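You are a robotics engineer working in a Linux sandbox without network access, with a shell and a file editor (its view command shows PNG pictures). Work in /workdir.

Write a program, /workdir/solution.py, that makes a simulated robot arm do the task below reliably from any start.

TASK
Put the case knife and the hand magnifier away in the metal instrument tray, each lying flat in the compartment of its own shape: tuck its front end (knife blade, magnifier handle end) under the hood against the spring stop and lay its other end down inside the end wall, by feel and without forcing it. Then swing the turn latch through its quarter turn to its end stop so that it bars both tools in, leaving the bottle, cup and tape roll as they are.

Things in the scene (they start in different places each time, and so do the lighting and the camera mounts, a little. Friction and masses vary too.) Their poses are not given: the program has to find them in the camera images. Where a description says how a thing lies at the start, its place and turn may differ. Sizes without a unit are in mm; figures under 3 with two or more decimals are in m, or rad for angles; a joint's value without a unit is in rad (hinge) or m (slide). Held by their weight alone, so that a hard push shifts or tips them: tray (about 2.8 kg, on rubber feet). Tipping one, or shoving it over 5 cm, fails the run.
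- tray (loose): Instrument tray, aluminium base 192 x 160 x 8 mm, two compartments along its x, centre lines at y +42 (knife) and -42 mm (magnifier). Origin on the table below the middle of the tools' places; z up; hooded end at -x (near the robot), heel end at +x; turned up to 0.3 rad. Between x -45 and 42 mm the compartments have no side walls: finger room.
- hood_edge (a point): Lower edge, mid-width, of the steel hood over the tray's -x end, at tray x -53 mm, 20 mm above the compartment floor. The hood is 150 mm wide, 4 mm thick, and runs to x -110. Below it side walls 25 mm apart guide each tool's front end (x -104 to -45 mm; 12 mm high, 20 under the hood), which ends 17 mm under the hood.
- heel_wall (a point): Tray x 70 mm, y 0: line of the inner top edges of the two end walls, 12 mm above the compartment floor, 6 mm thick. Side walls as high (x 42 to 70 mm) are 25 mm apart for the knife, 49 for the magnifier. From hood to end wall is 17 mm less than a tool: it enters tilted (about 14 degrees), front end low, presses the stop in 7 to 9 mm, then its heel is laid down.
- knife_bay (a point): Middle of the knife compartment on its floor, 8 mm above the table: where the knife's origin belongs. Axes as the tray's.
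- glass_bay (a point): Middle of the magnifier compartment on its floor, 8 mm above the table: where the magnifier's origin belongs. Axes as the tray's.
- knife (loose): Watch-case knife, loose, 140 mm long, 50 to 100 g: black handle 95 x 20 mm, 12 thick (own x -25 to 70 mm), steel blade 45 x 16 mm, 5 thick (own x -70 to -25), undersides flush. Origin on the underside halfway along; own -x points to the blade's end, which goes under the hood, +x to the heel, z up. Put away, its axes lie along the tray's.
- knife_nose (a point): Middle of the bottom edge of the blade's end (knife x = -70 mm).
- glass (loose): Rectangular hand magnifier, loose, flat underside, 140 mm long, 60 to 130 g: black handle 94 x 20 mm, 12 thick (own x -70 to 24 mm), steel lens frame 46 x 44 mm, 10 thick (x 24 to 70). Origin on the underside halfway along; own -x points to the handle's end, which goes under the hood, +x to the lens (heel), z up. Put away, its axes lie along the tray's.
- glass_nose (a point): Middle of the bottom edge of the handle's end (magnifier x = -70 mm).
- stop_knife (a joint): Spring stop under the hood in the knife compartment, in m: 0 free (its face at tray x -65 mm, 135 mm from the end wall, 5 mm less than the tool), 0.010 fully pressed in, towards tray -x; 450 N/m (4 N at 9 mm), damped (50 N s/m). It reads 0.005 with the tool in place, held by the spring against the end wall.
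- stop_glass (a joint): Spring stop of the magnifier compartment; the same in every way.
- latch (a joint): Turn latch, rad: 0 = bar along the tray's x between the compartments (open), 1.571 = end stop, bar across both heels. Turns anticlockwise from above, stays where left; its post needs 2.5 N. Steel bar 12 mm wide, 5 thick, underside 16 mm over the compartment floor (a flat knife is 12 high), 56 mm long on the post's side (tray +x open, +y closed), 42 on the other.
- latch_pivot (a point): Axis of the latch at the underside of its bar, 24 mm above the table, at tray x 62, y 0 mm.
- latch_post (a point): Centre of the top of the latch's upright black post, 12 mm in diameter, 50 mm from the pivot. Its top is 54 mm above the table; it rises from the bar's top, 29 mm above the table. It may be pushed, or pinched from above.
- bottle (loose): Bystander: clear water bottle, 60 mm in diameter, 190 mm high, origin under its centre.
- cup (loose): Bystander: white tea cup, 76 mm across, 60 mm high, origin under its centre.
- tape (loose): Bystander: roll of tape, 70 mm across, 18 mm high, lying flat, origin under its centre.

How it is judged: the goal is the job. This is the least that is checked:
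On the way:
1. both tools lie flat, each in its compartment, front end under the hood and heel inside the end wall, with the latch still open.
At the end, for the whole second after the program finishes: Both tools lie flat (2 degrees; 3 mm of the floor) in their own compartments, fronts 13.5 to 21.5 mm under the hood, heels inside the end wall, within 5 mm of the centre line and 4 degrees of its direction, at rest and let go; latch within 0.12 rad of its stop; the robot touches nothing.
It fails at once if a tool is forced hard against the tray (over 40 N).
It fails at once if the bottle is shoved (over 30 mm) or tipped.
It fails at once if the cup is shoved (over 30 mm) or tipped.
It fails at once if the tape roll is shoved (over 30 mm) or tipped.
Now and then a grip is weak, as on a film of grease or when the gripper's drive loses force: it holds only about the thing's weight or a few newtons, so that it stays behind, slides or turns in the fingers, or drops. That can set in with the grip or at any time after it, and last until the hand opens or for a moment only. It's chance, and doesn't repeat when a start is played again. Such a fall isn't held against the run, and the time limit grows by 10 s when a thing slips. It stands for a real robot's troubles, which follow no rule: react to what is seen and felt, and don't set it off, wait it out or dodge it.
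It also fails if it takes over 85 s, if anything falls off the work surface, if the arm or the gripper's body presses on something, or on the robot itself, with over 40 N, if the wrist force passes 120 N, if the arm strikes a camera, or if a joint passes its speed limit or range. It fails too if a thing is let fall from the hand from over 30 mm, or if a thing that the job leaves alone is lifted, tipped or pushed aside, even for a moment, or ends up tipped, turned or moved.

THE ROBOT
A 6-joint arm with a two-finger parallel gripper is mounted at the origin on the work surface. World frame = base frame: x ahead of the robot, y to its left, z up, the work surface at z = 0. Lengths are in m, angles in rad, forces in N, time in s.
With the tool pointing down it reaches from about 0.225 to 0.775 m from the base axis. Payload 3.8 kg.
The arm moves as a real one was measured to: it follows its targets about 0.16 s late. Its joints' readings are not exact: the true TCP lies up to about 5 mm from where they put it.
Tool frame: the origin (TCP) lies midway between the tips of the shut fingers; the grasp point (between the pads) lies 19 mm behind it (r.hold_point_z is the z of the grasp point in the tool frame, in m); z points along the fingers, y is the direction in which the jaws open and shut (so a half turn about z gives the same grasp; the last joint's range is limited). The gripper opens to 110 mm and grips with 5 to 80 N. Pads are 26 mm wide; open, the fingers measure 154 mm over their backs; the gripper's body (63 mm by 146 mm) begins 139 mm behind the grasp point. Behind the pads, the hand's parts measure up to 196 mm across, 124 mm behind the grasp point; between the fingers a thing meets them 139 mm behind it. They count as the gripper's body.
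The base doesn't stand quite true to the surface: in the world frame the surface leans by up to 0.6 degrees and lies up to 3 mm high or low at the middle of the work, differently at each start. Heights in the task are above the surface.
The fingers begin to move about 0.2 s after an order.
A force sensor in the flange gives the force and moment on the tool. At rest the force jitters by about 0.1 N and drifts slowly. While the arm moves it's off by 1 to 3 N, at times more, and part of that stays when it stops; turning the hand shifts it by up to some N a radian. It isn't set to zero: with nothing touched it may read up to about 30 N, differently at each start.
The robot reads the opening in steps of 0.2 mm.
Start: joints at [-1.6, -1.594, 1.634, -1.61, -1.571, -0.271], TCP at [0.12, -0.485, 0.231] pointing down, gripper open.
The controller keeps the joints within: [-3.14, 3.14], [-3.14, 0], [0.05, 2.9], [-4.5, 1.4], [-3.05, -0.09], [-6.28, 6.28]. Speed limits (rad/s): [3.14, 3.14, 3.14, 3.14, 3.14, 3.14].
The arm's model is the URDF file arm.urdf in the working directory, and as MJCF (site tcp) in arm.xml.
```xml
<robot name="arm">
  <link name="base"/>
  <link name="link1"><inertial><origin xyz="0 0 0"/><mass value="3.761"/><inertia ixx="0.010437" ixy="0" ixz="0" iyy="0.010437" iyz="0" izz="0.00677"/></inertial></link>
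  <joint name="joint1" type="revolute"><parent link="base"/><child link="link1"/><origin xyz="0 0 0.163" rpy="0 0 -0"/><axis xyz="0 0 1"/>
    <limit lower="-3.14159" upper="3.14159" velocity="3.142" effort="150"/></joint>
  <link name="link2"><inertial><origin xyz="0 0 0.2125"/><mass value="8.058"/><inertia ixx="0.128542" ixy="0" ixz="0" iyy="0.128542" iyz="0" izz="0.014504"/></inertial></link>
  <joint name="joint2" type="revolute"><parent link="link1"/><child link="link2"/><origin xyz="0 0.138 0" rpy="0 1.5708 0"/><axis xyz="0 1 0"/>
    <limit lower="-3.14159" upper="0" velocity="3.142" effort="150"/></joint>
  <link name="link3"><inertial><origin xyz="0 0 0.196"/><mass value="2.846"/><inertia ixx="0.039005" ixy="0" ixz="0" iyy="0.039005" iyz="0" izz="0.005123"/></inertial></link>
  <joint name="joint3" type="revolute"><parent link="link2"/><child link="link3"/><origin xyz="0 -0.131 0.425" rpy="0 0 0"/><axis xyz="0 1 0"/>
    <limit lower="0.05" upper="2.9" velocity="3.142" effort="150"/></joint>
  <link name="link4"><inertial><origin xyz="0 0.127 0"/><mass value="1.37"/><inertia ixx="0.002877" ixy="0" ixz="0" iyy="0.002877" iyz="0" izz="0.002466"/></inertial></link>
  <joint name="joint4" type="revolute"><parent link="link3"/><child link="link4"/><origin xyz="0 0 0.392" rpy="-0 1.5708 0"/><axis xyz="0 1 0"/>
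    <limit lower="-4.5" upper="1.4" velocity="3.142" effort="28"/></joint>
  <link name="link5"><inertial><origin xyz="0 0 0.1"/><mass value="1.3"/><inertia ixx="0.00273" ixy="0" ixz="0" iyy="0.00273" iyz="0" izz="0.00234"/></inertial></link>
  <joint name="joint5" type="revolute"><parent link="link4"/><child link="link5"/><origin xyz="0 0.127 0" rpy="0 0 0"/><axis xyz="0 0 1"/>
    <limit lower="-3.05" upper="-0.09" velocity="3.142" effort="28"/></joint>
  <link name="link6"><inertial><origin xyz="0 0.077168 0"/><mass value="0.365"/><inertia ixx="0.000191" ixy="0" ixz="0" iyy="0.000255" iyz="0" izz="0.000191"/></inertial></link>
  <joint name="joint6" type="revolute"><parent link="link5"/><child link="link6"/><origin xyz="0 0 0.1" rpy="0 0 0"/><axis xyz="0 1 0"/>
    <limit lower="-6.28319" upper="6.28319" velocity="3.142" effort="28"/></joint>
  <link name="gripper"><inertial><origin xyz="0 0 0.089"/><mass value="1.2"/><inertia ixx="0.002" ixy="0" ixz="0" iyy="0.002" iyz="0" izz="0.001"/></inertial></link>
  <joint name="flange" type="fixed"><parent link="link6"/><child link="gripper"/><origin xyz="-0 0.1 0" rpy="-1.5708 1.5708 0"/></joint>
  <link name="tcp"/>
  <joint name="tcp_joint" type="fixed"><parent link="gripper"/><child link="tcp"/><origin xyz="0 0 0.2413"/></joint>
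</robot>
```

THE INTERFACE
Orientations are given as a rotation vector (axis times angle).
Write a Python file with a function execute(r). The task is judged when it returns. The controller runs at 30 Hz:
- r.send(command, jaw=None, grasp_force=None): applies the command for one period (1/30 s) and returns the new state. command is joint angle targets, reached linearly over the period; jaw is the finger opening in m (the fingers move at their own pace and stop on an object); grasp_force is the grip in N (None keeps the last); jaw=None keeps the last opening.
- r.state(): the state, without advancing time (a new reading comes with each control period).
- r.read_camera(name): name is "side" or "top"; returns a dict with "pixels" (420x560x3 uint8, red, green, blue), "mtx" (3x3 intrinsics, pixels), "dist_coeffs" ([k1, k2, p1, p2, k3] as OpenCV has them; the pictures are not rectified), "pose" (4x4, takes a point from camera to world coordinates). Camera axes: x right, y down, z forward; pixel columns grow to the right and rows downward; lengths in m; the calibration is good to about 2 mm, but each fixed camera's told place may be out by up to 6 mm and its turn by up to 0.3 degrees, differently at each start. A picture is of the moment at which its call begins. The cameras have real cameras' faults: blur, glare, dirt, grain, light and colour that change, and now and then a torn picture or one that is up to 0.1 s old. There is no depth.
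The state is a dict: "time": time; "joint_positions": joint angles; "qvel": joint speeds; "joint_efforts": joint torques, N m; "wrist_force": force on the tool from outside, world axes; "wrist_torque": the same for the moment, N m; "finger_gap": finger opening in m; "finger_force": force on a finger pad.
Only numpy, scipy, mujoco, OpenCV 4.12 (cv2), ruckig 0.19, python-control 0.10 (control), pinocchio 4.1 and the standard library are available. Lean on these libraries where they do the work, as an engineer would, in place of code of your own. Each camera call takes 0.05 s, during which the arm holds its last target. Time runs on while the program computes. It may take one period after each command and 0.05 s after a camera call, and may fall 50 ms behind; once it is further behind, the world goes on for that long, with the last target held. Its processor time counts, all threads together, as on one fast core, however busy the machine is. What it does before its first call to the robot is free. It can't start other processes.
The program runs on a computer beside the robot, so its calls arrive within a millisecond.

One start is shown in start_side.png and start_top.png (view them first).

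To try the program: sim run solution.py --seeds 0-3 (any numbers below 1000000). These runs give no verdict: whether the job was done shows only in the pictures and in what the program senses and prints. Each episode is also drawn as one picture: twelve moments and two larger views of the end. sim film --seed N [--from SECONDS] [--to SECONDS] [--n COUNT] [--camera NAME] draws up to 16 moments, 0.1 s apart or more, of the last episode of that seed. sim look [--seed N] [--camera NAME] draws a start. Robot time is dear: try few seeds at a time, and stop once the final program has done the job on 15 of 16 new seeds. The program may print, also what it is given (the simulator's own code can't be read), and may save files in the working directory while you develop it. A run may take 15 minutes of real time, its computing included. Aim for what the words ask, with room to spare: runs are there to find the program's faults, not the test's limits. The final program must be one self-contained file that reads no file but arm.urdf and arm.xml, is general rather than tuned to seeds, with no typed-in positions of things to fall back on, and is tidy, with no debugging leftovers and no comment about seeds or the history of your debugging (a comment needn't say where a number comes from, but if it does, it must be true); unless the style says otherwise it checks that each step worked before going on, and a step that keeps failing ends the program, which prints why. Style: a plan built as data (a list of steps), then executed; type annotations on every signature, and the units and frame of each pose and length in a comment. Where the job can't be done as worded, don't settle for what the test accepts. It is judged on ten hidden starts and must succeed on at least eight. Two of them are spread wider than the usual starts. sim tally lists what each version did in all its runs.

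View /workdir/start_side.png

View /workdir/start_top.png

```bash
cd /workdir; ls -la; cat arm.xml; sim --help; nproc; python3 -V
```

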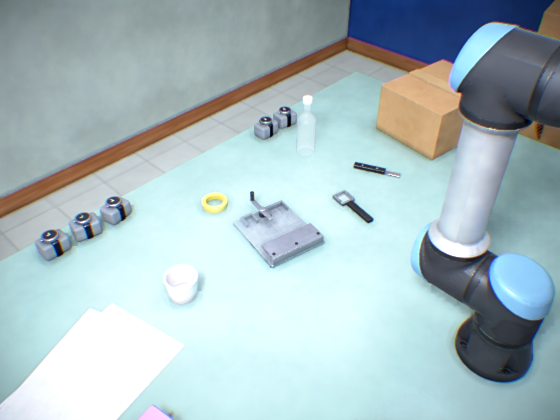

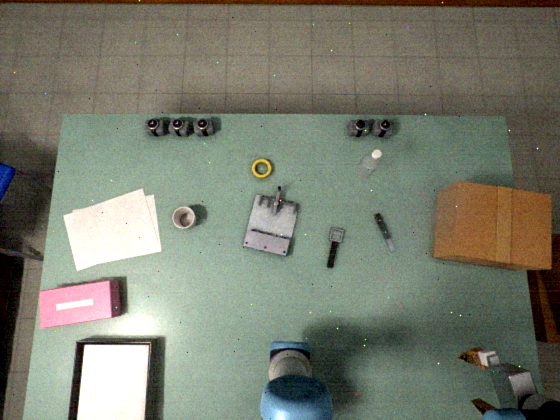

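```text
total 656
drwxr-xr-x  3 agent agent   4096 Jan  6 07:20 .
drwxr-xr-x 23 root  root    4096 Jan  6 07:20 ..
-rw-r--r--  1 agent agent   2853 Jan  1  1970 arm.urdf
-rw-r--r--  1 agent agent   1907 Jan  1  1970 arm.xml
drwxr-xr-x  2 agent agent   4096 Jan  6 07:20 pics
-rw-r--r--  1 agent agent 239669 Jan  1  1970 start_side.png
-rw-r--r--  1 agent agent 405568 Jan  1  1970 start_top.png
<mujoco model="arm">
  <compiler angle="radian" eulerseq="XYZ"/>
  <worldbody>
    <body name="link1" pos="0 0 0.163" euler="0 0 -0">
      <joint name="joint1" axis="0 0 1" range="-3.14159 3.14159" armature="2.93"/>
      <inertial pos="0 0 0" mass="3.761" fullinertia="0.010437 0.010437 0.00677 0 0 0"/>
      <body name="link2" pos="0 0.138 0" euler="0 1.5708 0">
        <joint name="joint2" axis="0 1 0" range="-3.14159 0" armature="2.94"/>
        <inertial pos="0 0 0.2125" mass="8.058" fullinertia="0.128542 0.128542 0.014504 0 0 0"/>
        <body name="link3" pos="0 -0.131 0.425" euler="0 0 0">
          <joint name="joint3" axis="0 1 0" range="0.05 2.9" armature="2.6"/>
          <inertial pos="0 0 0.196" mass="2.846" fullinertia="0.039005 0.039005 0.005123 0 0 0"/>
          <body name="link4" pos="0 0 0.392" euler="-0 1.5708 0">
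            <joint name="joint4" axis="0 1 0" range="-4.5 1.4" armature="0.307"/>
            <inertial pos="0 0.127 0" mass="1.37" fullinertia="0.002877 0.002877 0.002466 0 0 0"/>
            <body name="link5" pos="0 0.127 0" euler="0 0 0">
              <joint name="joint5" axis="0 0 1" range="-3.05 -0.09" armature="0.302"/>
              <inertial pos="0 0 0.1" mass="1.3" fullinertia="0.00273 0.00273 0.00234 0 0 0"/>
              <body name="link6" pos="0 0 0.1" euler="0 0 0">
                <joint name="joint6" axis="0 1 0" range="-6.28319 6.28319" armature="0.292"/>
                <inertial pos="0 0.077168 0" mass="0.365" fullinertia="0.000191 0.000255 0.000191 0 0 0"/>
                <body name="gripper" pos="-0 0.1 0" euler="-1.5708 1.5708 0">
                  <inertial pos="0 0 0.089" mass="1.2" diaginertia="0.002 0.002 0.001"/>
                  <site name="tcp" pos="0 0 0.2413"/>
                </body>
              </body>
            </body>
          </body>
        </body>
      </body>
    </body>
  </worldbody>
</mujoco>usage: sim [-h] {run,look,film,tally} ...

positional arguments:
  {run,look,film,tally}

options:
  -h, --help            show this help message and exit
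4
Python 3.13.15
```

```bash
cd /workdir; for c in run look film tally; do sim $c --help; done; ls pics; python3 -c "
import cv2
for n,(x0,y0,x1,y1) in dict(side=(190,140,420,290),top=(220,150,420,290)).items():
    im=cv2.imread(f'start_{n}.png')[y0:y1,x0:x1]
    cv2.imwrite(f'/tmp/{n}.png',cv2.resize(im,None,fx=6,fy=6,interpolation=cv2.INTER_CUBIC))
"; python3 -c "import matplotlib" ; pip list 2>/dev/null
```

View /tmp/side.png

View /tmp/top.png

```text
usage: sim run [-h] [--seeds SEEDS] [--film] program

positional arguments:
  program

options:
  -h, --help     show this help message and exit
  --seeds SEEDS
  --film
usage: sim look [-h] [--seed SEED] [--camera CAMERA]

options:
  -h, --help       show this help message and exit
  --seed SEED
  --camera CAMERA
usage: sim film [-h] [--seed SEED] [--from START] [--to STOP] [--n N]
                [--camera CAMERA]

options:
  -h, --help       show this help message and exit
  --seed SEED
  --from START
  --to STOP
  --n N
  --camera CAMERA
usage: sim tally [-h] [program]

positional arguments:
  program

options:
  -h, --help  show this help message and exit
```

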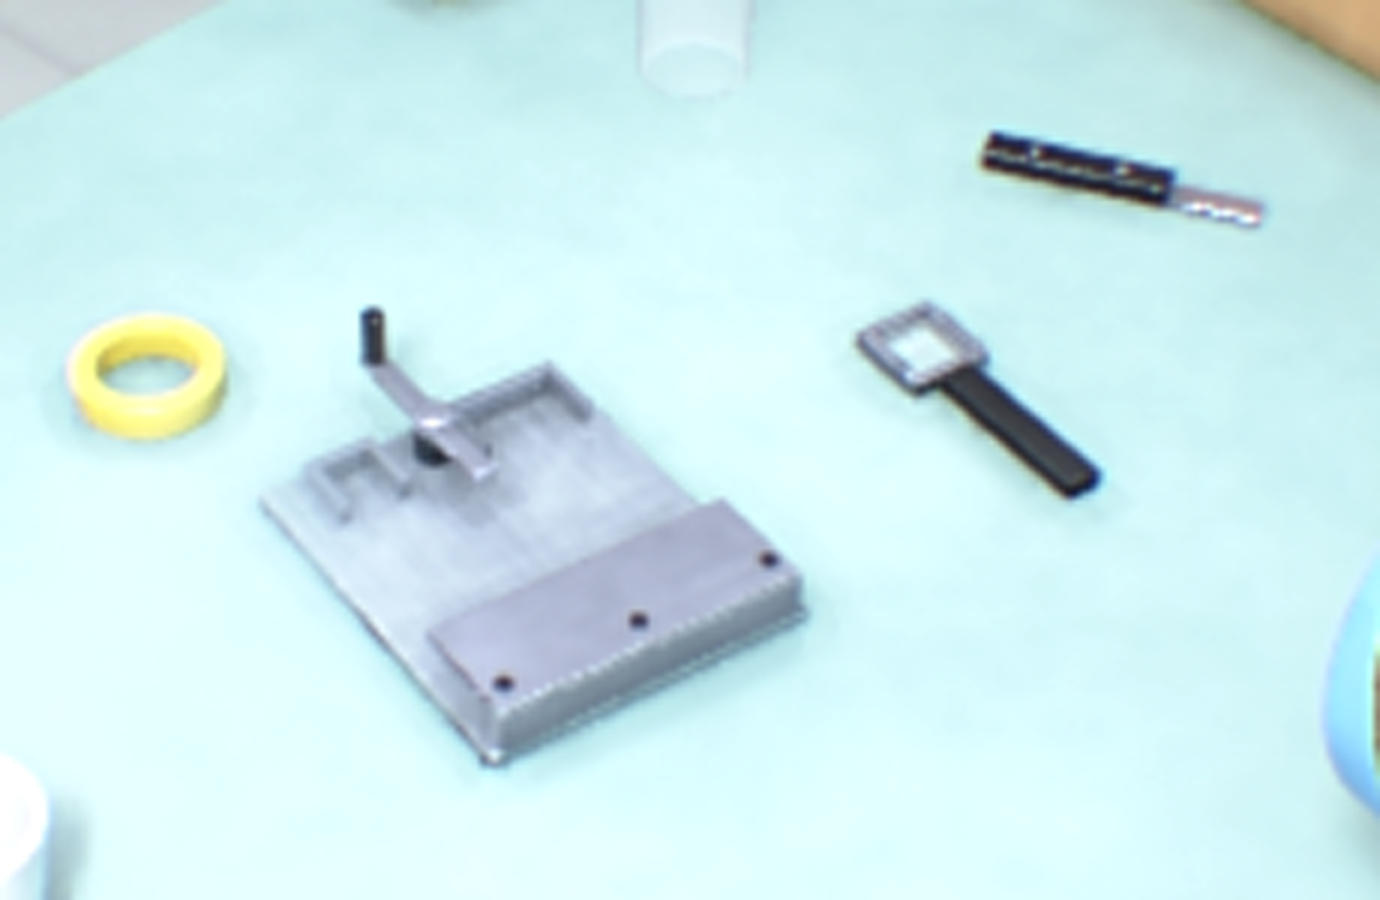

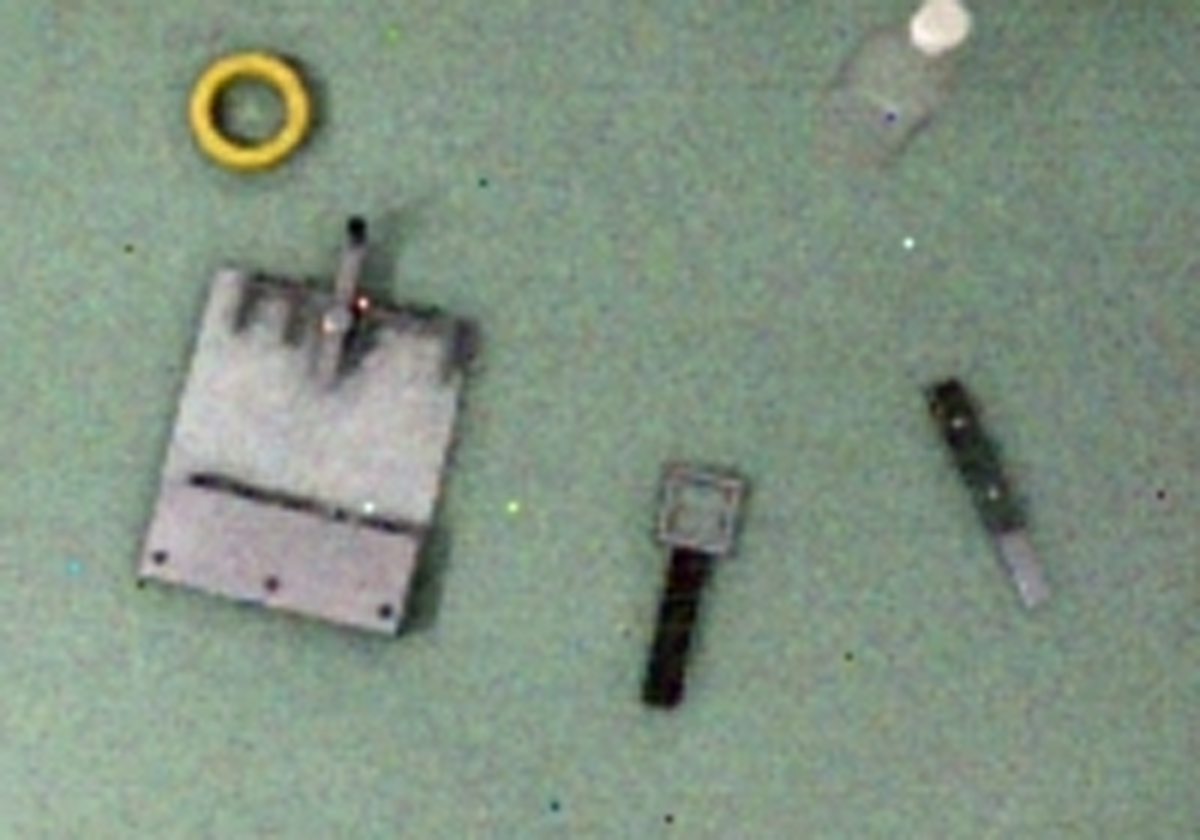

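```bash
cd /workdir; mkdir -p data; cat > grab.py <<'E'
import numpy as np, pickle, time, os
def execute(r):
    d={'top':[], 'side':[]}
    for i in range(6):
        for c in d: d[c].append(r.read_camera(c))
    s=r.state()
    n=len(os.listdir('data'))
    pickle.dump(d,open(f'data/g{int(abs(d["top"][0]["pose"][0,3])*1e7)}.pkl','wb'))
    print(int(abs(d["top"][0]["pose"][0,3])*1e7), s, r.hold_point_z, [a for a in dir(r) if a[0]!='_'])
    for c in d: print(c,{k:np.round(v,4).tolist() for k,v in d[c][0].items() if k!='pixels'})
E
time sim run grab.py --seeds 0-11; ls data pics
```

```text
seed 0: ran (1.9 s)
  peaks (forces smoothed over 0.04 s; joint_speed as a share of its limit): {'wrist_N': 0.02, 'joint_speed': 0.0}
  printed:
    3785235 {'time': 0.6, 'joint_positions': array([-1.600296, -1.594296,  1.6338  , -1.610304, -1.5708  , -0.271296]), 'qvel': array([ 0.00143157,  0.0004999 , -0.00254074, -0.00235825,  0.00192689,
           -0.00040282]), 'joint_efforts': array([-6.43334872e-02, -2.33860798e+01, -2.45778266e+01, -2.81724260e+00,
            2.13303584e-03,  8.00771359e-04]), 'wrist_force': array([ 3.16743158,  5.85134474, -9.94689895]), 'wrist_torque': array([ 0.20319803, -0.20239811, -0.06569247]), 'finger_force': 0.0, 'finger_gap': 0.11044799999999999} -0.0189 ['MotionError', 'hold_point_z', 'read_camera', 'send', 'state']
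    top {'mtx': [[343.7175, 0.0, 281.565], [0.0, 343.1925, 212.7812], [0.0, 0.0, 1.0]], 'dist_coeffs': [-0.0536, 0.0599, 0.0004, 0.0013, -0.0205], 'pose': [[-0.0073, -0.9809, 0.1944, 0.3785], [-1.0, 0.0079, 0.0024, 0.0132], [-0.0038, -0.1943, -0.9809, 1.1859], [0.0, 0.0, 0.0, 1.0]]}
    side {'mtx': [[529.9583, 0.0, 280.165], [0.0, 529.4683, 204.74], [0.0, 0.0, 1.0]], 'dist_coeffs': [0.0, 0.0, 0.0, 0.0, 0.0], 'pose': [[-0.7012, -0.4598, 0.5449, -0.1435], [-0.7129, 0.442, -0.5445, 0.7608], [0.0095, -0.7702, -0.6377, 0.9304], [0.0, 0.0, 0.0, 1.0]]}
seed 1: ran (1.9 s)
  peaks (forces smoothed over 0.04 s; joint_speed as a share of its limit): {'wrist_N': 0.03, 'joint_speed': 0.0}
  printed:
    3707960 {'time': 0.6, 'joint_positions': array([-1.600296, -1.594296,  1.6338  , -1.610304, -1.5708  , -0.271296]), 'qvel': array([-0.00143615,  0.00258128,  0.00259245, -0.00027394,  0.0015402 ,
            0.00133759]), 'joint_efforts': array([ 2.19281372e-01, -2.37013453e+01, -2.45324854e+01, -2.80817743e+00,
            1.32588358e-02, -3.17241081e-02]), 'wrist_force': array([ 0.85724013, -5.95566224, -2.49211853]), 'wrist_torque': array([-0.06232447,  0.00936125, -0.01394034]), 'finger_force': 0.0, 'finger_gap': 0.11044799999999999} -0.0189 ['MotionError', 'hold_point_z', 'read_camera', 'send', 'state']
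    top {'mtx': [[343.7175, 0.0, 281.565], [0.0, 343.1925, 212.7812], [0.0, 0.0, 1.0]], 'dist_coeffs': [-0.0536, 0.0599, 0.0004, 0.0013, -0.0205], 'pose': [[-0.0415, -0.98, 0.1944, 0.3708], [-0.9991, 0.0424, 0.0002, 0.031], [-0.0084, -0.1942, -0.9809, 1.206], [0.0, 0.0, 0.0, 1.0]]}
    side {'mtx': [[529.9583, 0.0, 280.165], [0.0, 529.4683, 204.74], [0.0, 0.0, 1.0]], 'dist_coeffs': [0.0, 0.0, 0.0, 0.0, 0.0], 'pose': [[-0.7216, -0.4397, 0.5348, -0.1363], [-0.6923, 0.47, -0.5476, 0.7808], [-0.0106, -0.7654, -0.6435, 0.9434], [0.0, 0.0, 0.0, 1.0]]}
seed 2: ran (1.9 s)
  peaks (forces smoothed over 0.04 s; joint_speed as a share of its limit): {'wrist_N': 0.03, 'joint_speed': 0.0}
  printed:
    3701152 {'time': 0.6, 'joint_positions': array([-1.600296, -1.594296,  1.6338  , -1.610304, -1.5708  , -0.271296]), 'qvel': array([ 0.00161449, -0.00078077,  0.00021478, -0.00316672, -0.00101403,
            0.0013241 ]), 'joint_efforts': array([-1.27254821e-01, -2.33544416e+01, -2.45662285e+01, -2.80532490e+00,
           -6.57115035e-03, -1.56348520e-02]), 'wrist_force': array([-0.16856777, -2.23797047, -8.88973969]), 'wrist_torque': array([-0.00145355,  0.12372687, -0.04522749]), 'finger_force': 0.0, 'finger_gap': 0.11044799999999999} -0.0189 ['MotionError', 'hold_point_z', 'read_camera', 'send', 'state']
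    top {'mtx': [[343.7175, 0.0, 281.565], [0.0, 343.1925, 212.7812], [0.0, 0.0, 1.0]], 'dist_coeffs': [-0.0536, 0.0599, 0.0004, 0.0013, -0.0205], 'pose': [[0.0143, -0.9797, 0.1998, 0.3701], [-0.9997, -0.0182, -0.0178, 0.0389], [0.0211, -0.1994, -0.9797, 1.2087], [0.0, 0.0, 0.0, 1.0]]}
    side {'mtx': [[529.9583, 0.0, 280.165], [0.0, 529.4683, 204.74], [0.0, 0.0, 1.0]], 'dist_coeffs': [0.0, 0.0, 0.0, 0.0, 0.0], 'pose': [[-0.7078, -0.4503, 0.5443, -0.1495], [-0.7064, 0.4551, -0.5421, 0.7776], [-0.0036, -0.7682, -0.6402, 0.963], [0.0, 0.0, 0.0, 1.0]]}
seed 3: ran (1.9 s)
  peaks (forces smoothed over 0.04 s; joint_speed as a share of its limit): {'wrist_N': 0.04, 'joint_speed': 0.0}
  printed:
    3732804 {'time': 0.6, 'joint_positions': array([-1.600296, -1.594296,  1.6338  , -1.610304, -1.5708  , -0.271296]), 'qvel': array([-0.00084593,  0.00468655, -0.00266481, -0.00148434, -0.00138846,
            0.00015299]), 'joint_efforts': array([-3.04904898e-01, -2.35037555e+01, -2.45650651e+01, -2.81958767e+00,
           -3.38389388e-02, -2.05878611e-02]), 'wrist_force': array([2.78201726, 0.23254198, 0.28188085]), 'wrist_torque': array([-0.00607361, -0.03391793, -0.00902261]), 'finger_force': 0.0, 'finger_gap': 0.11044799999999999} -0.0189 ['MotionError', 'hold_point_z', 'read_camera', 'send', 'state']
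    top {'mtx': [[343.7175, 0.0, 281.565], [0.0, 343.1925, 212.7812], [0.0, 0.0, 1.0]], 'dist_coeffs': [-0.0536, 0.0599, 0.0004, 0.0013, -0.0205], 'pose': [[0.0232, -0.9838, 0.1779, 0.3733], [-0.9997, -0.0212, 0.013, 0.027], [-0.009, -0.1782, -0.984, 1.206], [0.0, 0.0, 0.0, 1.0]]}
    side {'mtx': [[529.9583, 0.0, 280.165], [0.0, 529.4683, 204.74], [0.0, 0.0, 1.0]], 'dist_coeffs': [0.0, 0.0, 0.0, 0.0, 0.0], 'pose': [[-0.7137, -0.4291, 0.5536, -0.1732], [-0.7004, 0.4354, -0.5655, 0.7872], [0.0016, -0.7914, -0.6113, 0.9164], [0.0, 0.0, 0.0, 1.0]]}
seed 4: ran (1.9 s)
  peaks (forces smoothed over 0.04 s; joint_speed as a share of its limit): {'wrist_N': 0.02, 'joint_speed': 0.0}
  printed:
    3689808 {'time': 0.6, 'joint_positions': array([-1.600296, -1.594296,  1.6338  , -1.610304, -1.5708  , -0.271296]), 'qvel': array([ 1.03105575e-03,  2.65192874e-03, -2.42897283e-04,  1.85759265e-03,
            4.18796467e-05,  2.10776331e-03]), 'joint_efforts': array([ 1.54097096e-01, -2.37257880e+01, -2.45098561e+01, -2.77492203e+00,
            8.56257505e-03, -3.96792029e-03]), 'wrist_force': array([-7.18635513, -0.79696249, -2.31708563]), 'wrist_torque': array([ 0.00387982,  0.24149123, -0.0606297 ]), 'finger_force': 0.0, 'finger_gap': 0.11044799999999999} -0.0189 ['MotionError', 'hold_point_z', 'read_camera', 'send', 'state']
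    top {'mtx': [[343.7175, 0.0, 281.565], [0.0, 343.1925, 212.7812], [0.0, 0.0, 1.0]], 'dist_coeffs': [-0.0536, 0.0599, 0.0004, 0.0013, -0.0205], 'pose': [[0.0921, -0.9759, 0.1978, 0.369], [-0.9957, -0.0912, 0.0136, 0.0194], [0.0048, -0.1982, -0.9802, 1.212], [0.0, 0.0, 0.0, 1.0]]}
    side {'mtx': [[529.9583, 0.0, 280.165], [0.0, 529.4683, 204.74], [0.0, 0.0, 1.0]], 'dist_coeffs': [0.0, 0.0, 0.0, 0.0, 0.0], 'pose': [[-0.722, -0.4586, 0.518, -0.1228], [-0.6918, 0.4693, -0.5488, 0.7548], [0.0086, -0.7546, -0.6561, 0.9584], [0.0, 0.0, 0.0, 1.0]]}
seed 5: ran (1.9 s)
  peaks (forces smoothed over 0.04 s; joint_speed as a share of its limit): {'wrist_N': 0.02, 'joint_speed': 0.0}
  printed:
    3709870 {'time': 0.6, 'joint_positions': array([-1.600296, -1.594296,  1.6338  , -1.610304, -1.5708  , -0.271296]), 'qvel': array([ 0.00144134,  0.00115515,  0.00173798, -0.00027441, -0.0012865 ,
           -0.00200029]), 'joint_efforts': array([-1.25171394e-01, -2.32723825e+01, -2.45689096e+01, -2.82076060e+00,
            6.69128767e-03,  1.68555988e-02]), 'wrist_force': array([ 1.32030684, -7.10501733, -1.47547549]), 'wrist_torque': array([-0.39289555, -0.11345461,  0.2150796 ]), 'finger_force': 0.0, 'finger_gap': 0.11044799999999999} -0.0189 ['MotionError', 'hold_point_z', 'read_camera', 'send', 'state']
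    top {'mtx': [[343.7175, 0.0, 281.565], [0.0, 343.1925, 212.7812], [0.0, 0.0, 1.0]], 'dist_coeffs': [-0.0536, 0.0599, 0.0004, 0.0013, -0.0205], 'pose': [[-0.016, -0.9816, 0.1904, 0.371], [-0.9998, 0.0142, -0.0107, 0.0319], [0.0078, -0.1905, -0.9817, 1.1946], [0.0, 0.0, 0.0, 1.0]]}
    side {'mtx': [[529.9583, 0.0, 280.165], [0.0, 529.4683, 204.74], [0.0, 0.0, 1.0]], 'dist_coeffs': [0.0, 0.0, 0.0, 0.0, 0.0], 'pose': [[-0.7198, -0.4226, 0.5507, -0.1609], [-0.6936, 0.4704, -0.5455, 0.7689], [-0.0286, -0.7747, -0.6317, 0.949], [0.0, 0.0, 0.0, 1.0]]}
seed 6: ran (1.9 s)
  peaks (forces smoothed over 0.04 s; joint_speed as a share of its limit): {'wrist_N': 0.04, 'joint_speed': 0.0}
  printed:
    4064839 {'time': 0.6, 'joint_positions': array([-1.600308, -1.594296,  1.6338  , -1.610304, -1.5708  , -0.271296]), 'qvel': array([-0.00094659, -0.00016267,  0.00017496, -0.0014613 , -0.00193762,
           -0.00145535]), 'joint_efforts': array([ 1.48861939e-01, -2.35735112e+01, -2.45595921e+01, -2.82245977e+00,
            1.93863924e-02, -5.93214825e-03]), 'wrist_force': array([-3.03349807,  8.19019917,  1.01260325]), 'wrist_torque': array([0.21746867, 0.04072629, 0.22233267]), 'finger_force': 0.0, 'finger_gap': 0.11044799999999999} -0.0189 ['MotionError', 'hold_point_z', 'read_camera', 'send', 'state']
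    top {'mtx': [[343.7175, 0.0, 281.565], [0.0, 343.1925, 212.7812], [0.0, 0.0, 1.0]], 'dist_coeffs': [-0.0536, 0.0599, 0.0004, 0.0013, -0.0205], 'pose': [[0.0126, -0.9851, 0.1717, 0.4065], [-0.9999, -0.0127, 0.0004, 0.0141], [0.0018, -0.1717, -0.9851, 1.2015], [0.0, 0.0, 0.0, 1.0]]}
    side {'mtx': [[529.9583, 0.0, 280.165], [0.0, 529.4683, 204.74], [0.0, 0.0, 1.0]], 'dist_coeffs': [0.0, 0.0, 0.0, 0.0, 0.0], 'pose': [[-0.7079, -0.4599, 0.5361, -0.1368], [-0.706, 0.4354, -0.5586, 0.7649], [0.0234, -0.7739, -0.6329, 0.9457], [0.0, 0.0, 0.0, 1.0]]}
seed 7: ran (1.9 s)
  peaks (forces smoothed over 0.04 s; joint_speed as a share of its limit): {'wrist_N': 0.04, 'joint_speed': 0.0}
  printed:
    3520414 {'time': 0.6, 'joint_positions': array([-1.600296, -1.594296,  1.6338  , -1.610304, -1.5708  , -0.271296]), 'qvel': array([-0.0031294 , -0.00293325,  0.00204276, -0.00083212, -0.00080061,
           -0.00012257]), 'joint_efforts': array([-2.33754737e-01, -2.32717838e+01, -2.45734203e+01, -2.80640530e+00,
           -1.94024125e-02, -3.30134917e-03]), 'wrist_force': array([ 1.54446035, -5.58741369,  0.49711567]), 'wrist_torque': array([-0.12820254, -0.03894671,  0.05463902]), 'finger_force': 0.0, 'finger_gap': 0.11044799999999999} -0.0189 ['MotionError', 'hold_point_z', 'read_camera', 'send', 'state']
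    top {'mtx': [[343.7175, 0.0, 281.565], [0.0, 343.1925, 212.7812], [0.0, 0.0, 1.0]], 'dist_coeffs': [-0.0536, 0.0599, 0.0004, 0.0013, -0.0205], 'pose': [[0.1135, -0.9708, 0.2115, 0.352], [-0.9935, -0.1108, 0.0249, 0.0113], [-0.0008, -0.213, -0.9771, 1.1885], [0.0, 0.0, 0.0, 1.0]]}
    side {'mtx': [[529.9583, 0.0, 280.165], [0.0, 529.4683, 204.74], [0.0, 0.0, 1.0]], 'dist_coeffs': [0.0, 0.0, 0.0, 0.0, 0.0], 'pose': [[-0.7099, -0.4427, 0.5478, -0.1665], [-0.7036, 0.4801, -0.5238, 0.754], [-0.0311, -0.7573, -0.6523, 0.9477], [0.0, 0.0, 0.0, 1.0]]}
seed 8: ran (1.95 s, 0.05 s of it while the program computed)
  peaks (forces smoothed over 0.04 s; joint_speed as a share of its limit): {'wrist_N': 0.03, 'joint_speed': 0.0}
  printed:
    3969434 {'time': 0.6, 'joint_positions': array([-1.600296, -1.594296,  1.6338  , -1.610304, -1.5708  , -0.271296]), 'qvel': array([-0.00265604,  0.00192001, -0.00159536,  0.00048286, -0.00060433,
            0.0018576 ]), 'joint_efforts': array([ 1.06223346e-01, -2.36708279e+01, -2.45683282e+01, -2.76524645e+00,
           -1.38182758e-02,  8.35710620e-03]), 'wrist_force': array([-0.21724516,  0.19828876,  5.0214296 ]), 'wrist_torque': array([-0.08305081,  0.04059185,  0.00581353]), 'finger_force': 0.0, 'finger_gap': 0.11044799999999999} -0.0189 ['MotionError', 'hold_point_z', 'read_camera', 'send', 'state']
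    top {'mtx': [[343.7175, 0.0, 281.565], [0.0, 343.1925, 212.7812], [0.0, 0.0, 1.0]], 'dist_coeffs': [-0.0536, 0.0599, 0.0004, 0.0013, -0.0205], 'pose': [[0.0228, -0.9843, 0.1751, 0.3969], [-0.9993, -0.0277, -0.0259, 0.0398], [0.0303, -0.1744, -0.9842, 1.2006], [0.0, 0.0, 0.0, 1.0]]}
    side {'mtx': [[529.9583, 0.0, 280.165], [0.0, 529.4683, 204.74], [0.0, 0.0, 1.0]], 'dist_coeffs': [0.0, 0.0, 0.0, 0.0, 0.0], 'pose': [[-0.7146, -0.4555, 0.5309, -0.1257], [-0.6995, 0.4588, -0.5479, 0.7684], [0.006, -0.7629, -0.6465, 0.9637], [0.0, 0.0, 0.0, 1.0]]}
seed 9: ran (1.9 s)
  peaks (forces smoothed over 0.04 s; joint_speed as a share of its limit): {'wrist_N': 0.07, 'joint_speed': 0.0}
  printed:
    3793100 {'time': 0.6, 'joint_positions': array([-1.600296, -1.594296,  1.6338  , -1.610304, -1.5708  , -0.271296]), 'qvel': array([ 0.00059123,  0.00109355, -0.0011386 , -0.0023728 ,  0.00042336,
            0.00309657]), 'joint_efforts': array([ 2.06658473e-01, -2.37791717e+01, -2.45274047e+01, -2.75827625e+00,
           -7.26363553e-03,  8.06608499e-03]), 'wrist_force': array([-3.22617778, -2.13038315, -4.25142551]), 'wrist_torque': array([ 0.10109217, -0.05180586, -0.0539959 ]), 'finger_force': 0.0, 'finger_gap': 0.11044799999999999} -0.0189 ['MotionError', 'hold_point_z', 'read_camera', 'send', 'state']
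    top {'mtx': [[343.7175, 0.0, 281.565], [0.0, 343.1925, 212.7812], [0.0, 0.0, 1.0]], 'dist_coeffs': [-0.0536, 0.0599, 0.0004, 0.0013, -0.0205], 'pose': [[-0.0472, -0.9794, 0.1963, 0.3793], [-0.9989, 0.0464, -0.0086, 0.034], [-0.0007, -0.1965, -0.9805, 1.2097], [0.0, 0.0, 0.0, 1.0]]}
    side {'mtx': [[529.9583, 0.0, 280.165], [0.0, 529.4683, 204.74], [0.0, 0.0, 1.0]], 'dist_coeffs': [0.0, 0.0, 0.0, 0.0, 0.0], 'pose': [[-0.6989, -0.4754, 0.5344, -0.1241], [-0.7148, 0.4371, -0.546, 0.7859], [0.026, -0.7635, -0.6453, 0.9475], [0.0, 0.0, 0.0, 1.0]]}
seed 10: ran (1.9 s)
  peaks (forces smoothed over 0.04 s; joint_speed as a share of its limit): {'wrist_N': 0.04, 'joint_speed': 0.0}
  printed:
    4058884 {'time': 0.6, 'joint_positions': array([-1.600296, -1.594296,  1.6338  , -1.610304, -1.5708  , -0.271308]), 'qvel': array([-0.00094678,  0.00108036, -0.00135634, -0.00111498, -0.00145674,
           -0.00184445]), 'joint_efforts': array([ 9.85123075e-02, -2.35182190e+01, -2.45623688e+01, -2.82442424e+00,
            5.03464610e-03, -6.79424569e-03]), 'wrist_force': array([ 2.25356763, 10.46561835,  6.07410864]), 'wrist_torque': array([-0.30065238, -0.15364123,  0.35442975]), 'finger_force': 0.0, 'finger_gap': 0.11044799999999999} -0.0189 ['MotionError', 'hold_point_z', 'read_camera', 'send', 'state']
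    top {'mtx': [[343.7175, 0.0, 281.565], [0.0, 343.1925, 212.7812], [0.0, 0.0, 1.0]], 'dist_coeffs': [-0.0536, 0.0599, 0.0004, 0.0013, -0.0205], 'pose': [[0.0241, -0.9886, 0.1487, 0.4059], [-0.9997, -0.0248, -0.0028, 0.016], [0.0065, -0.1485, -0.9889, 1.2174], [0.0, 0.0, 0.0, 1.0]]}
    side {'mtx': [[529.9583, 0.0, 280.165], [0.0, 529.4683, 204.74], [0.0, 0.0, 1.0]], 'dist_coeffs': [0.0, 0.0, 0.0, 0.0, 0.0], 'pose': [[-0.7074, -0.4731, 0.5251, -0.12], [-0.7064, 0.4475, -0.5484, 0.7812], [0.0245, -0.7589, -0.6508, 0.9717], [0.0, 0.0, 0.0, 1.0]]}
seed 11: ran (1.9 s)
  peaks (forces smoothed over 0.04 s; joint_speed as a share of its limit): {'wrist_N': 0.02, 'joint_speed': 0.0}
  printed:
    3630623 {'time': 0.6, 'joint_positions': array([-1.600296, -1.594296,  1.6338  , -1.610304, -1.5708  , -0.271296]), 'qvel': array([ 9.64756700e-06,  2.03173864e-04, -1.08223495e-03, -1.50418126e-03,
           -1.83885701e-03, -2.24101864e-03]), 'joint_efforts': array([-1.09206346e-02, -2.37953481e+01, -2.45320742e+01, -2.78237345e+00,
           -1.45417251e-02,  2.16658626e-02]), 'wrist_force': array([-4.58750102,  2.9886561 , -3.39154068]), 'wrist_torque': array([-0.04270096, -0.04897471,  0.02102454]), 'finger_force': 0.0, 'finger_gap': 0.11044799999999999} -0.0189 ['MotionError', 'hold_point_z', 'read_camera', 'send', 'state']
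    top {'mtx': [[343.7175, 0.0, 281.565], [0.0, 343.1925, 212.7812], [0.0, 0.0, 1.0]], 'dist_coeffs': [-0.0536, 0.0599, 0.0004, 0.0013, -0.0205], 'pose': [[-0.0059, -0.9803, 0.1973, 0.3631], [-0.9999, 0.0081, 0.0103, 0.0262], [-0.0117, -0.1972, -0.9803, 1.2113], [0.0, 0.0, 0.0, 1.0]]}
    side {'mtx': [[529.9583, 0.0, 280.165], [0.0, 529.4683, 204.74], [0.0, 0.0, 1.0]], 'dist_coeffs': [0.0, 0.0, 0.0, 0.0, 0.0], 'pose': [[-0.7115, -0.4615, 0.5299, -0.1406], [-0.7026, 0.4708, -0.5335, 0.767], [-0.0033, -0.7519, -0.6593, 0.9581], [0.0, 0.0, 0.0, 1.0]]}
12 run
data:
g3520414.pkl
g3630623.pkl
g3689808.pkl
g3701152.pkl
g3707960.pkl
g3709870.pkl
g3732804.pkl
g3785235.pkl
g3793100.pkl
g3969434.pkl
g4058884.pkl
g4064839.pkl

pics:

real	0m35.552s
user	0m0.036s
sys	0m0.004s
```

```bash
cd /workdir/data; i=0; for n in 3785235 3707960 3701152 3732804 3689808 3709870 4064839 3520414 3969434 3793100 4058884 3630623; do mv g$n.pkl s$i.pkl; i=$((i+1)); done; cd ..; python3 -c "
import cv2,pickle,numpy as np
for c,(x0,y0,x1,y1) in dict(side=(110,70,450,340),top=(130,100,470,330)).items():
    T=[]
    for i in range(12):
        d=pickle.load(open(f'data/s{i}.pkl','rb'))
        im=np.median([f['pixels'] for f in d[c]],0).astype('uint8')[y0:y1,x0:x1,::-1]
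        T.append(cv2.resize(im,None,fx=1.6,fy=1.6,interpolation=cv2.INTER_CUBIC))
    cv2.imwrite(f'/tmp/{c}.png',np.vstack([np.hstack(T[k:k+3]) for k in range(0,12,3)]))
"
```

View /tmp/side.png

View /tmp/top.png

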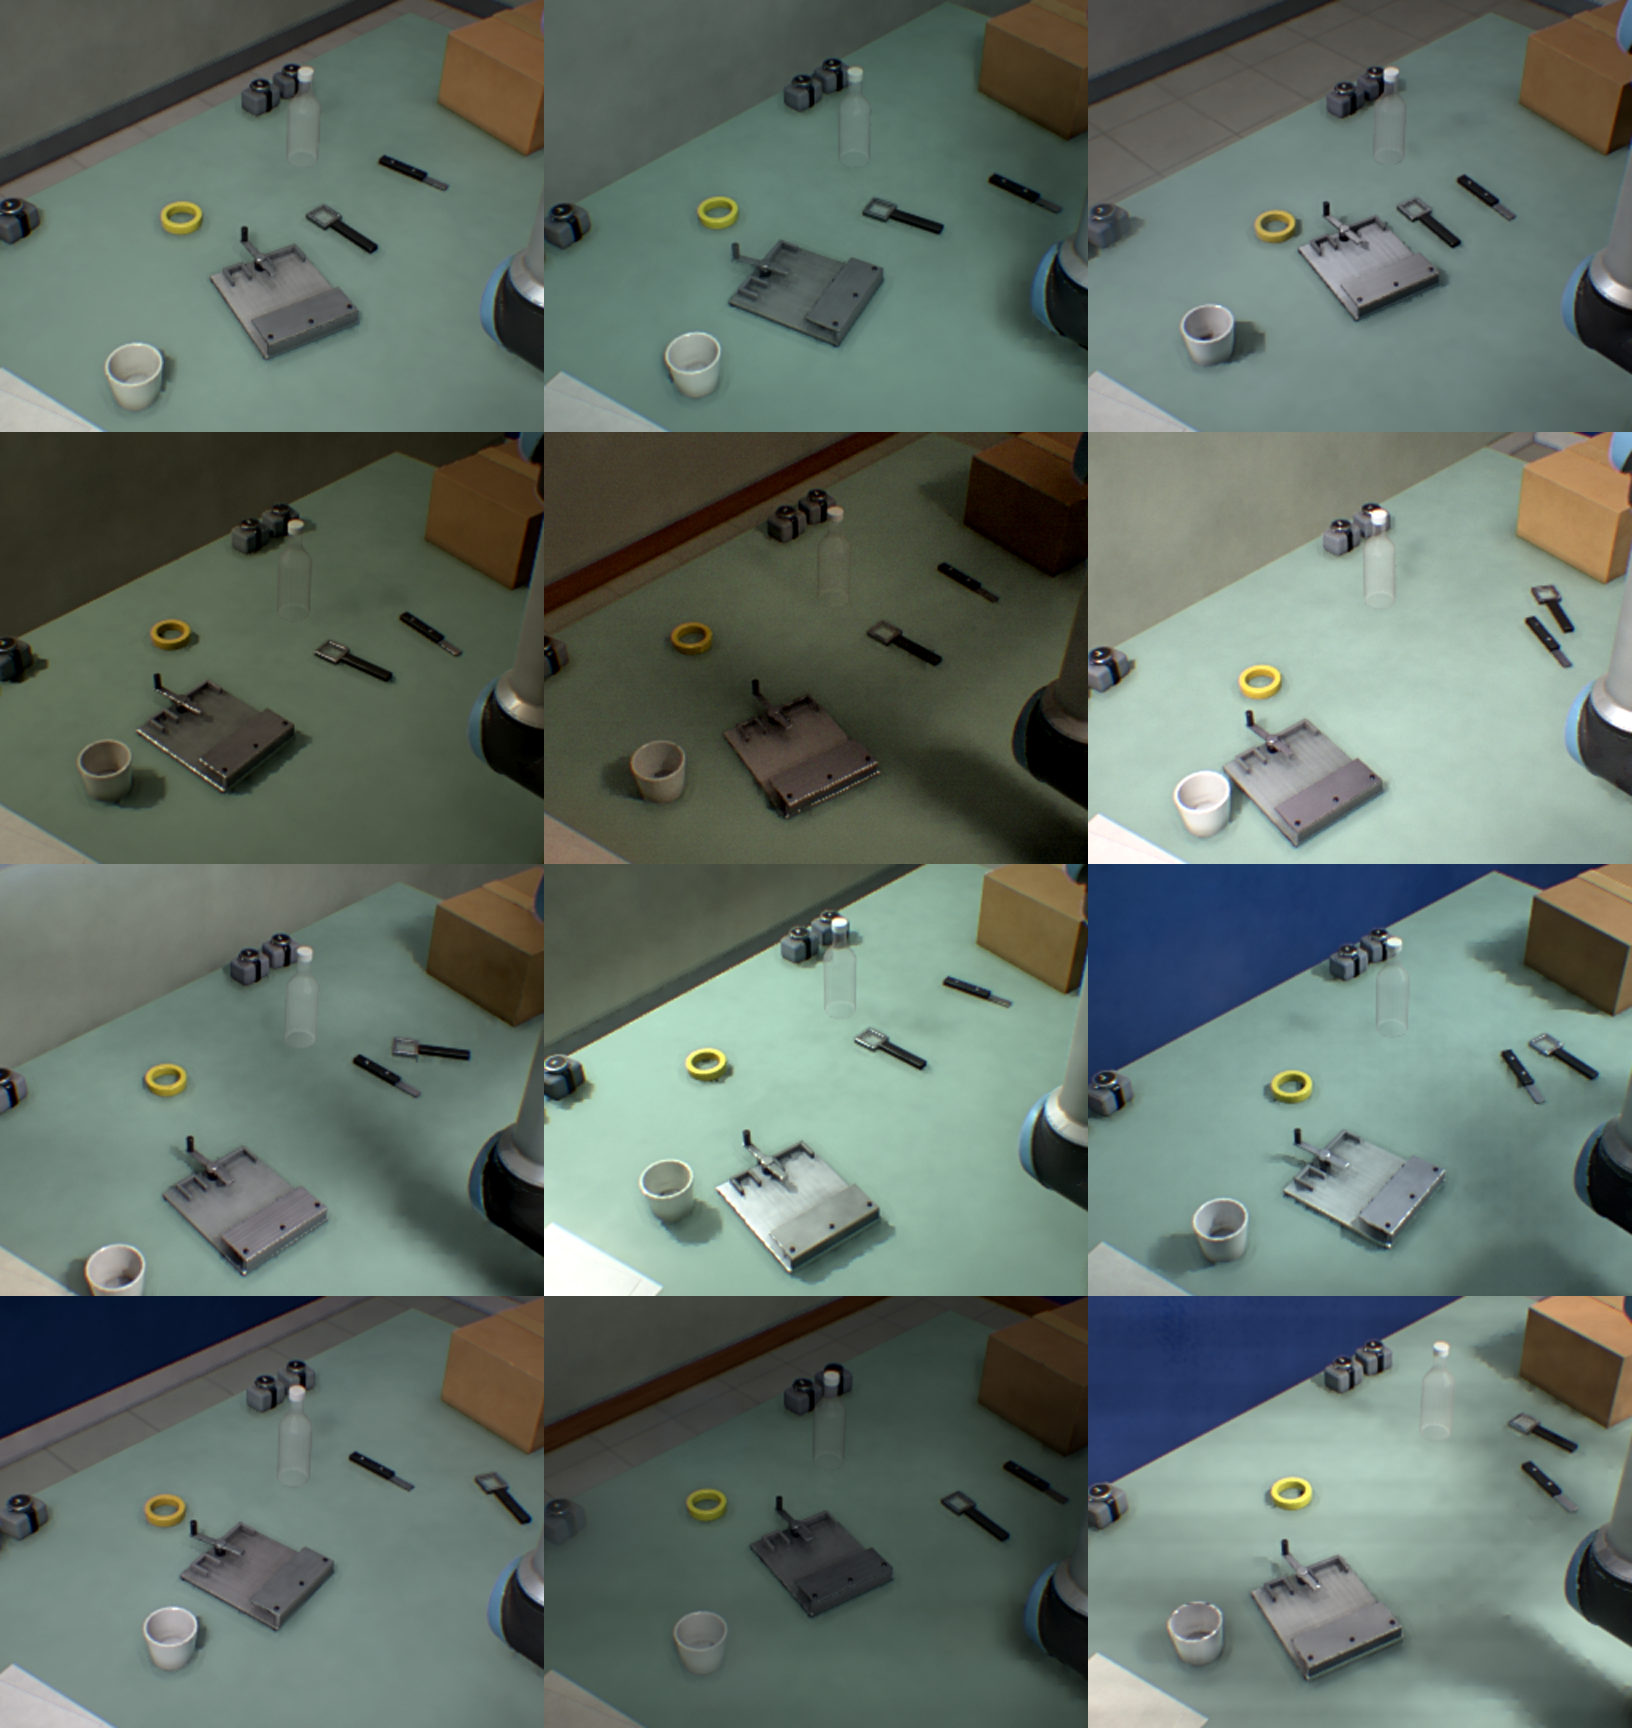

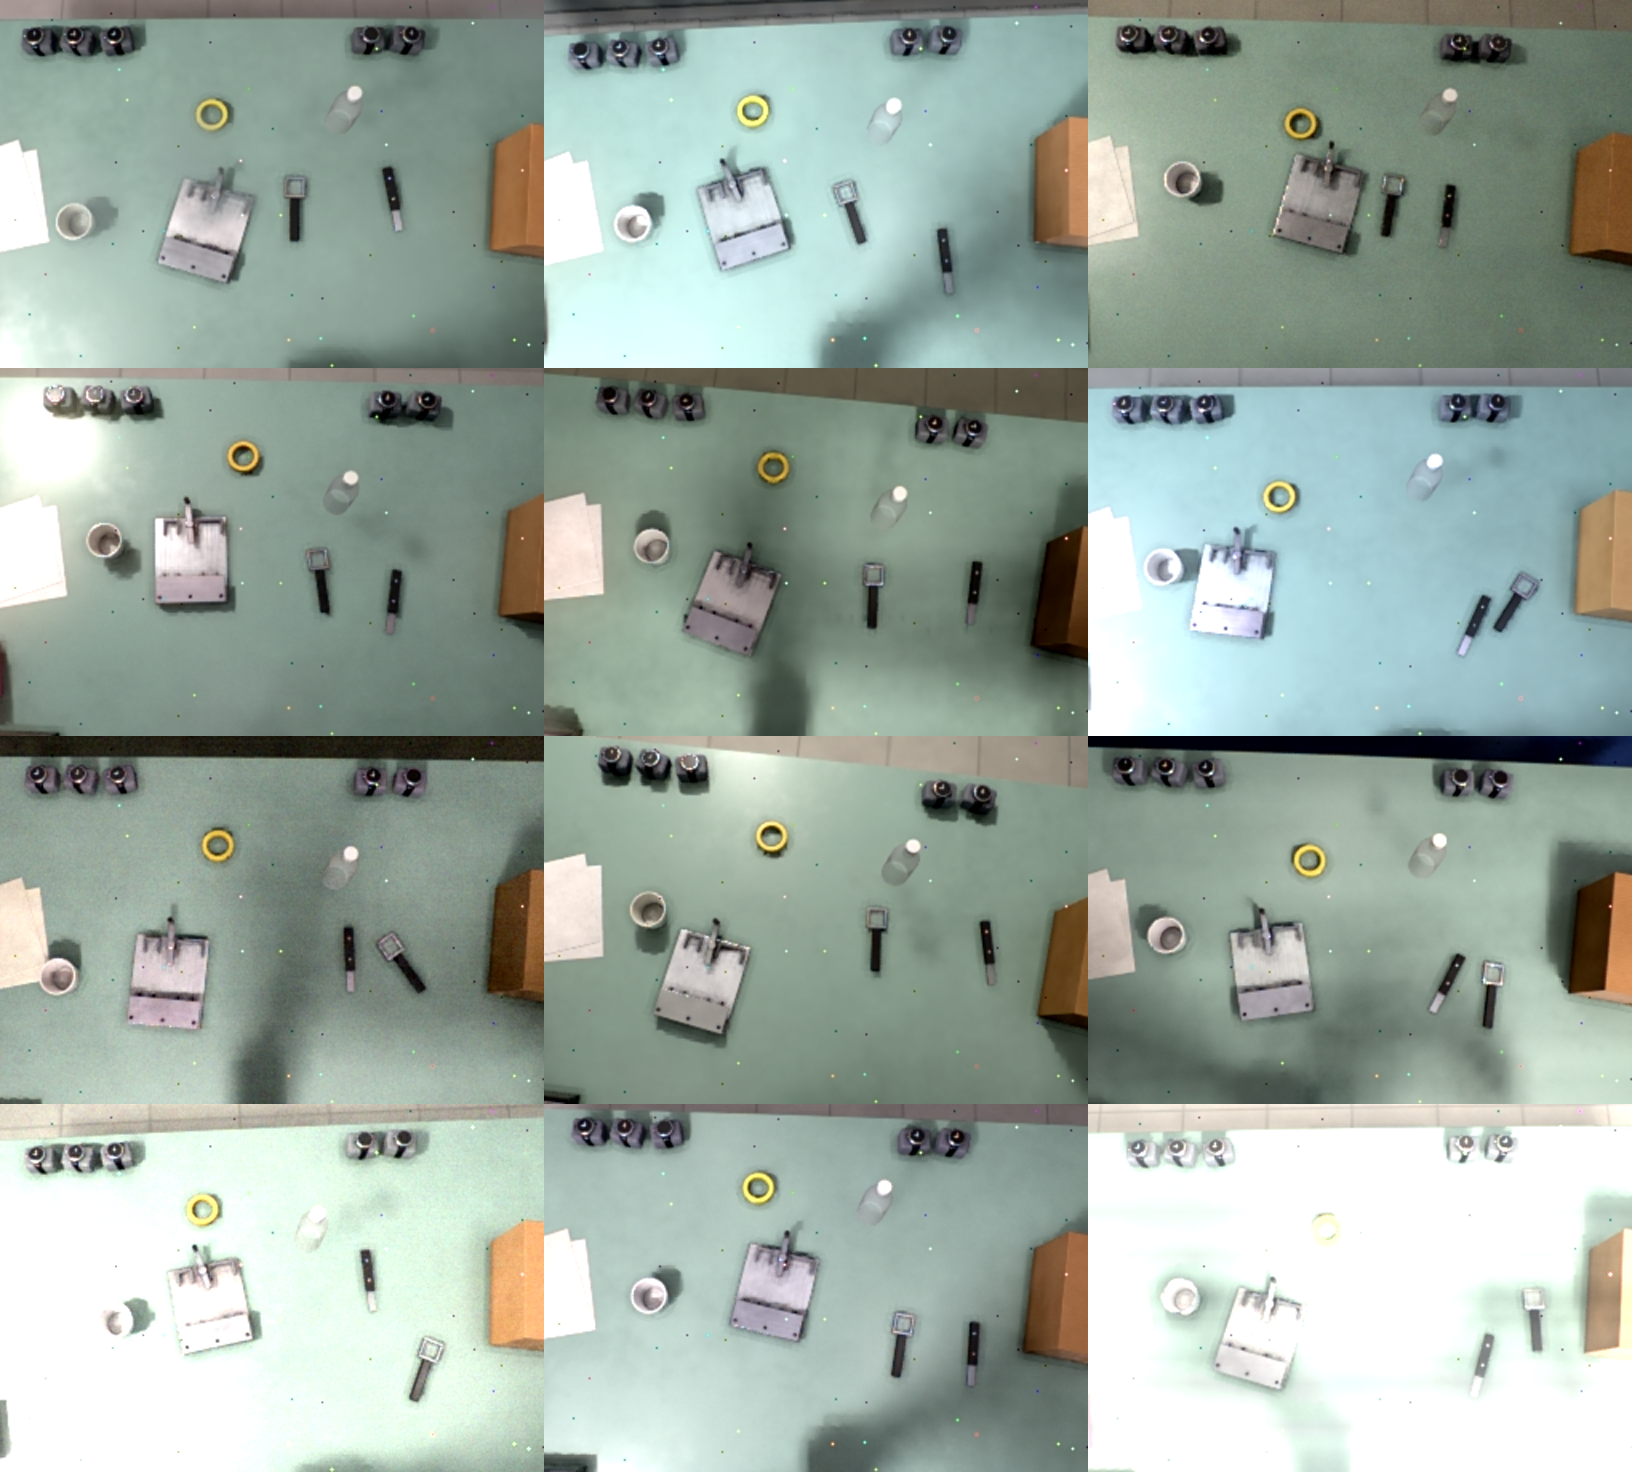

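```bash
cd /workdir; cat > vis.py <<'E'
from __future__ import annotations
from dataclasses import dataclass, replace
import cv2, numpy as np
from numpy.typing import NDArray
from scipy.spatial.transform import Rotation
Array = NDArray[np.float64]
MM = 1e-3
cv2.setNumThreads(1)

def frame(x=0., y=0., z=0., yaw=0., pitch=0., roll=0.):
    out = np.eye(4)
    out[:3, :3] = Rotation.from_euler("ZYX", [yaw, pitch, roll]).as_matrix()
    out[:3, 3] = x, y, z
    return out
def apply(pose, points):
    return np.asarray(points) @ pose[:3, :3].T + pose[:3, 3]
inv=np.linalg.inv

@dataclass(frozen=True)
class View:
    image: Array
    mtx: Array
    dist: Array
    pose: Array
    def project(self, points):
        local = (points - self.pose[:3, 3]) @ self.pose[:3, :3]
        x, y = local[..., 0] / local[..., 2], local[..., 1] / local[..., 2]
        k1, k2, p1, p2, k3 = self.dist
        r2 = x * x + y * y
        radial = 1 + r2 * (k1 + r2 * (k2 + r2 * k3))
        u = x * radial + 2 * p1 * x * y + p2 * (r2 + 2 * x * x)
        v = y * radial + 2 * p2 * x * y + p1 * (r2 + 2 * y * y)
        return np.stack([u, v], -1) * np.diag(self.mtx)[:2] + self.mtx[:2, 2]
def load(i):
    import pickle
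    d=pickle.load(open(f'data/s{i}.pkl','rb'))
    return [View(np.median([f['pixels'] for f in d[c][:5]],0).astype('f4'),np.array(d[c][0]['mtx']),np.array(d[c][0]['dist_coeffs']),np.array(d[c][0]['pose'])) for c in ('top','side')]

CELL=0.004
GX=np.arange(0.15,0.85,CELL); GY=np.arange(-0.6,0.5,CELL)
def plan_view(view,z,image):
    pts=np.stack(np.broadcast_arrays(GX[None,:],GY[:,None],z),-1)
    return cv2.remap(image,view.project(pts).astype('f4'),None,cv2.INTER_LINEAR,borderMode=cv2.BORDER_REPLICATE)
def edge_field(view,z):
    im=plan_view(view,z,cv2.GaussianBlur(np.log(view.image+12),(0,0),0.7))
    gx,gy=cv2.Sobel(im,-1,1,0),cv2.Sobel(im,-1,0,1)
    a,b,m=(gx*gx-gy*gy).sum(2),(2*gx*gy).sum(2),(gx*gx+gy*gy).sum(2)
    f=np.dstack([a,b])/(m+np.percentile(m,85))[...,None]
    return cv2.GaussianBlur(f.astype('f4'),(0,0),1.0)
OUT={0.008:[((-110,80),(82,80)),((-110,-80),(82,-80)),((82,-80),(82,80))],
 0.032:[((-110,-75),(-110,75)),((-53,-75),(-53,75)),((-110,75),(-53,75)),((-110,-75),(-53,-75))],
 0.024:[((20,0),(118,0)),((42,27),(70,27)),((42,57),(70,57)),((42,-69),(70,-69)),((73,-69),(73,-15))]}
def coarse_tray(view):
    F={z:edge_field(view,z) for z in OUT}; n=36; res=[]
    for yaw in np.arange(-0.6,0.61,0.06):
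        R=frame(yaw=yaw)[:2,:2]; S=0
        for z,ls in OUT.items():
            T=np.zeros((2*n+1,2*n+1,2),'f4')
            for l in ls:
                p=np.array(l)*MM@R.T/CELL+n; d=p[1]-p[0]; a=2*np.arctan2(d[1],d[0])
                cv2.line(T,tuple(np.rint(p[0]).astype(int)),tuple(np.rint(p[1]).astype(int)),(-np.cos(a),-np.sin(a)))
            S=S+cv2.matchTemplate(F[z],T,cv2.TM_CCORR)
        _,v,_,(i,j)=cv2.minMaxLoc(S); res.append((v,GX[i+n],GY[j+n],yaw))
    return max(res)
if __name__=='__main__':
    import time
    for i in range(12):
        V=load(i); t=time.time()
        print(i,[np.round(coarse_tray(v),3) for v in V],time.time()-t)
E
OMP_NUM_THREADS=1 python3 vis.py
```

```text
0 [array([ 1.36608e+02,  5.22000e-01,  9.20000e-02, -3.00000e-01]), array([ 1.44983e+02,  5.10000e-01,  9.60000e-02, -3.00000e-01])] 2.4110372066497803
1 [array([1.44606e+02, 5.46000e-01, 1.36000e-01, 2.40000e-01]), array([1.39346e+02, 5.42000e-01, 1.28000e-01, 2.40000e-01])] 2.356966495513916
2 [array([ 1.35775e+02,  5.82000e-01,  4.00000e-02, -2.40000e-01]), array([ 1.08749e+02,  5.82000e-01,  4.80000e-02, -2.40000e-01])] 2.3386669158935547
3 [array([148.83 ,   0.574,   0.156,  -0.   ]), array([1.3323e+02, 5.7800e-01, 1.6000e-01, 6.0000e-02])] 2.381601333618164
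4 [array([113.014,   0.494,   0.144,  -0.24 ]), array([108.1  ,   0.498,   0.144,  -0.24 ])] 2.40988826751709
5 [array([141.252,   0.526,   0.228,  -0.18 ]), array([ 1.59934e+02,  5.26000e-01,  2.32000e-01, -1.20000e-01])] 2.391848087310791
6 [array([ 1.29726e+02,  4.98000e-01,  1.72000e-01, -6.00000e-02]), array([ 1.20602e+02,  4.94000e-01,  1.76000e-01, -6.00000e-02])] 2.3914542198181152
7 [array([133.497,   0.462,   0.204,  -0.18 ]), array([133.096,   0.466,   0.212,  -0.18 ])] 2.3823022842407227
8 [array([1.40184e+02, 5.02000e-01, 1.36000e-01, 1.80000e-01]), array([111.834,   0.498,   0.132,   0.18 ])] 2.352459669113159
9 [array([1.26999e+02, 5.94000e-01, 1.00000e-01, 1.20000e-01]), array([1.47765e+02, 5.78000e-01, 1.16000e-01, 1.80000e-01])] 2.3638181686401367
10 [array([ 1.31183e+02,  5.86000e-01,  3.60000e-02, -2.40000e-01]), array([ 1.36478e+02,  5.82000e-01,  4.80000e-02, -1.80000e-01])] 2.3631234169006348
11 [array([133.331,   0.506,   0.192,  -0.24 ]), array([117.714,   0.514,   0.196,  -0.3  ])] 2.3788983821868896
```

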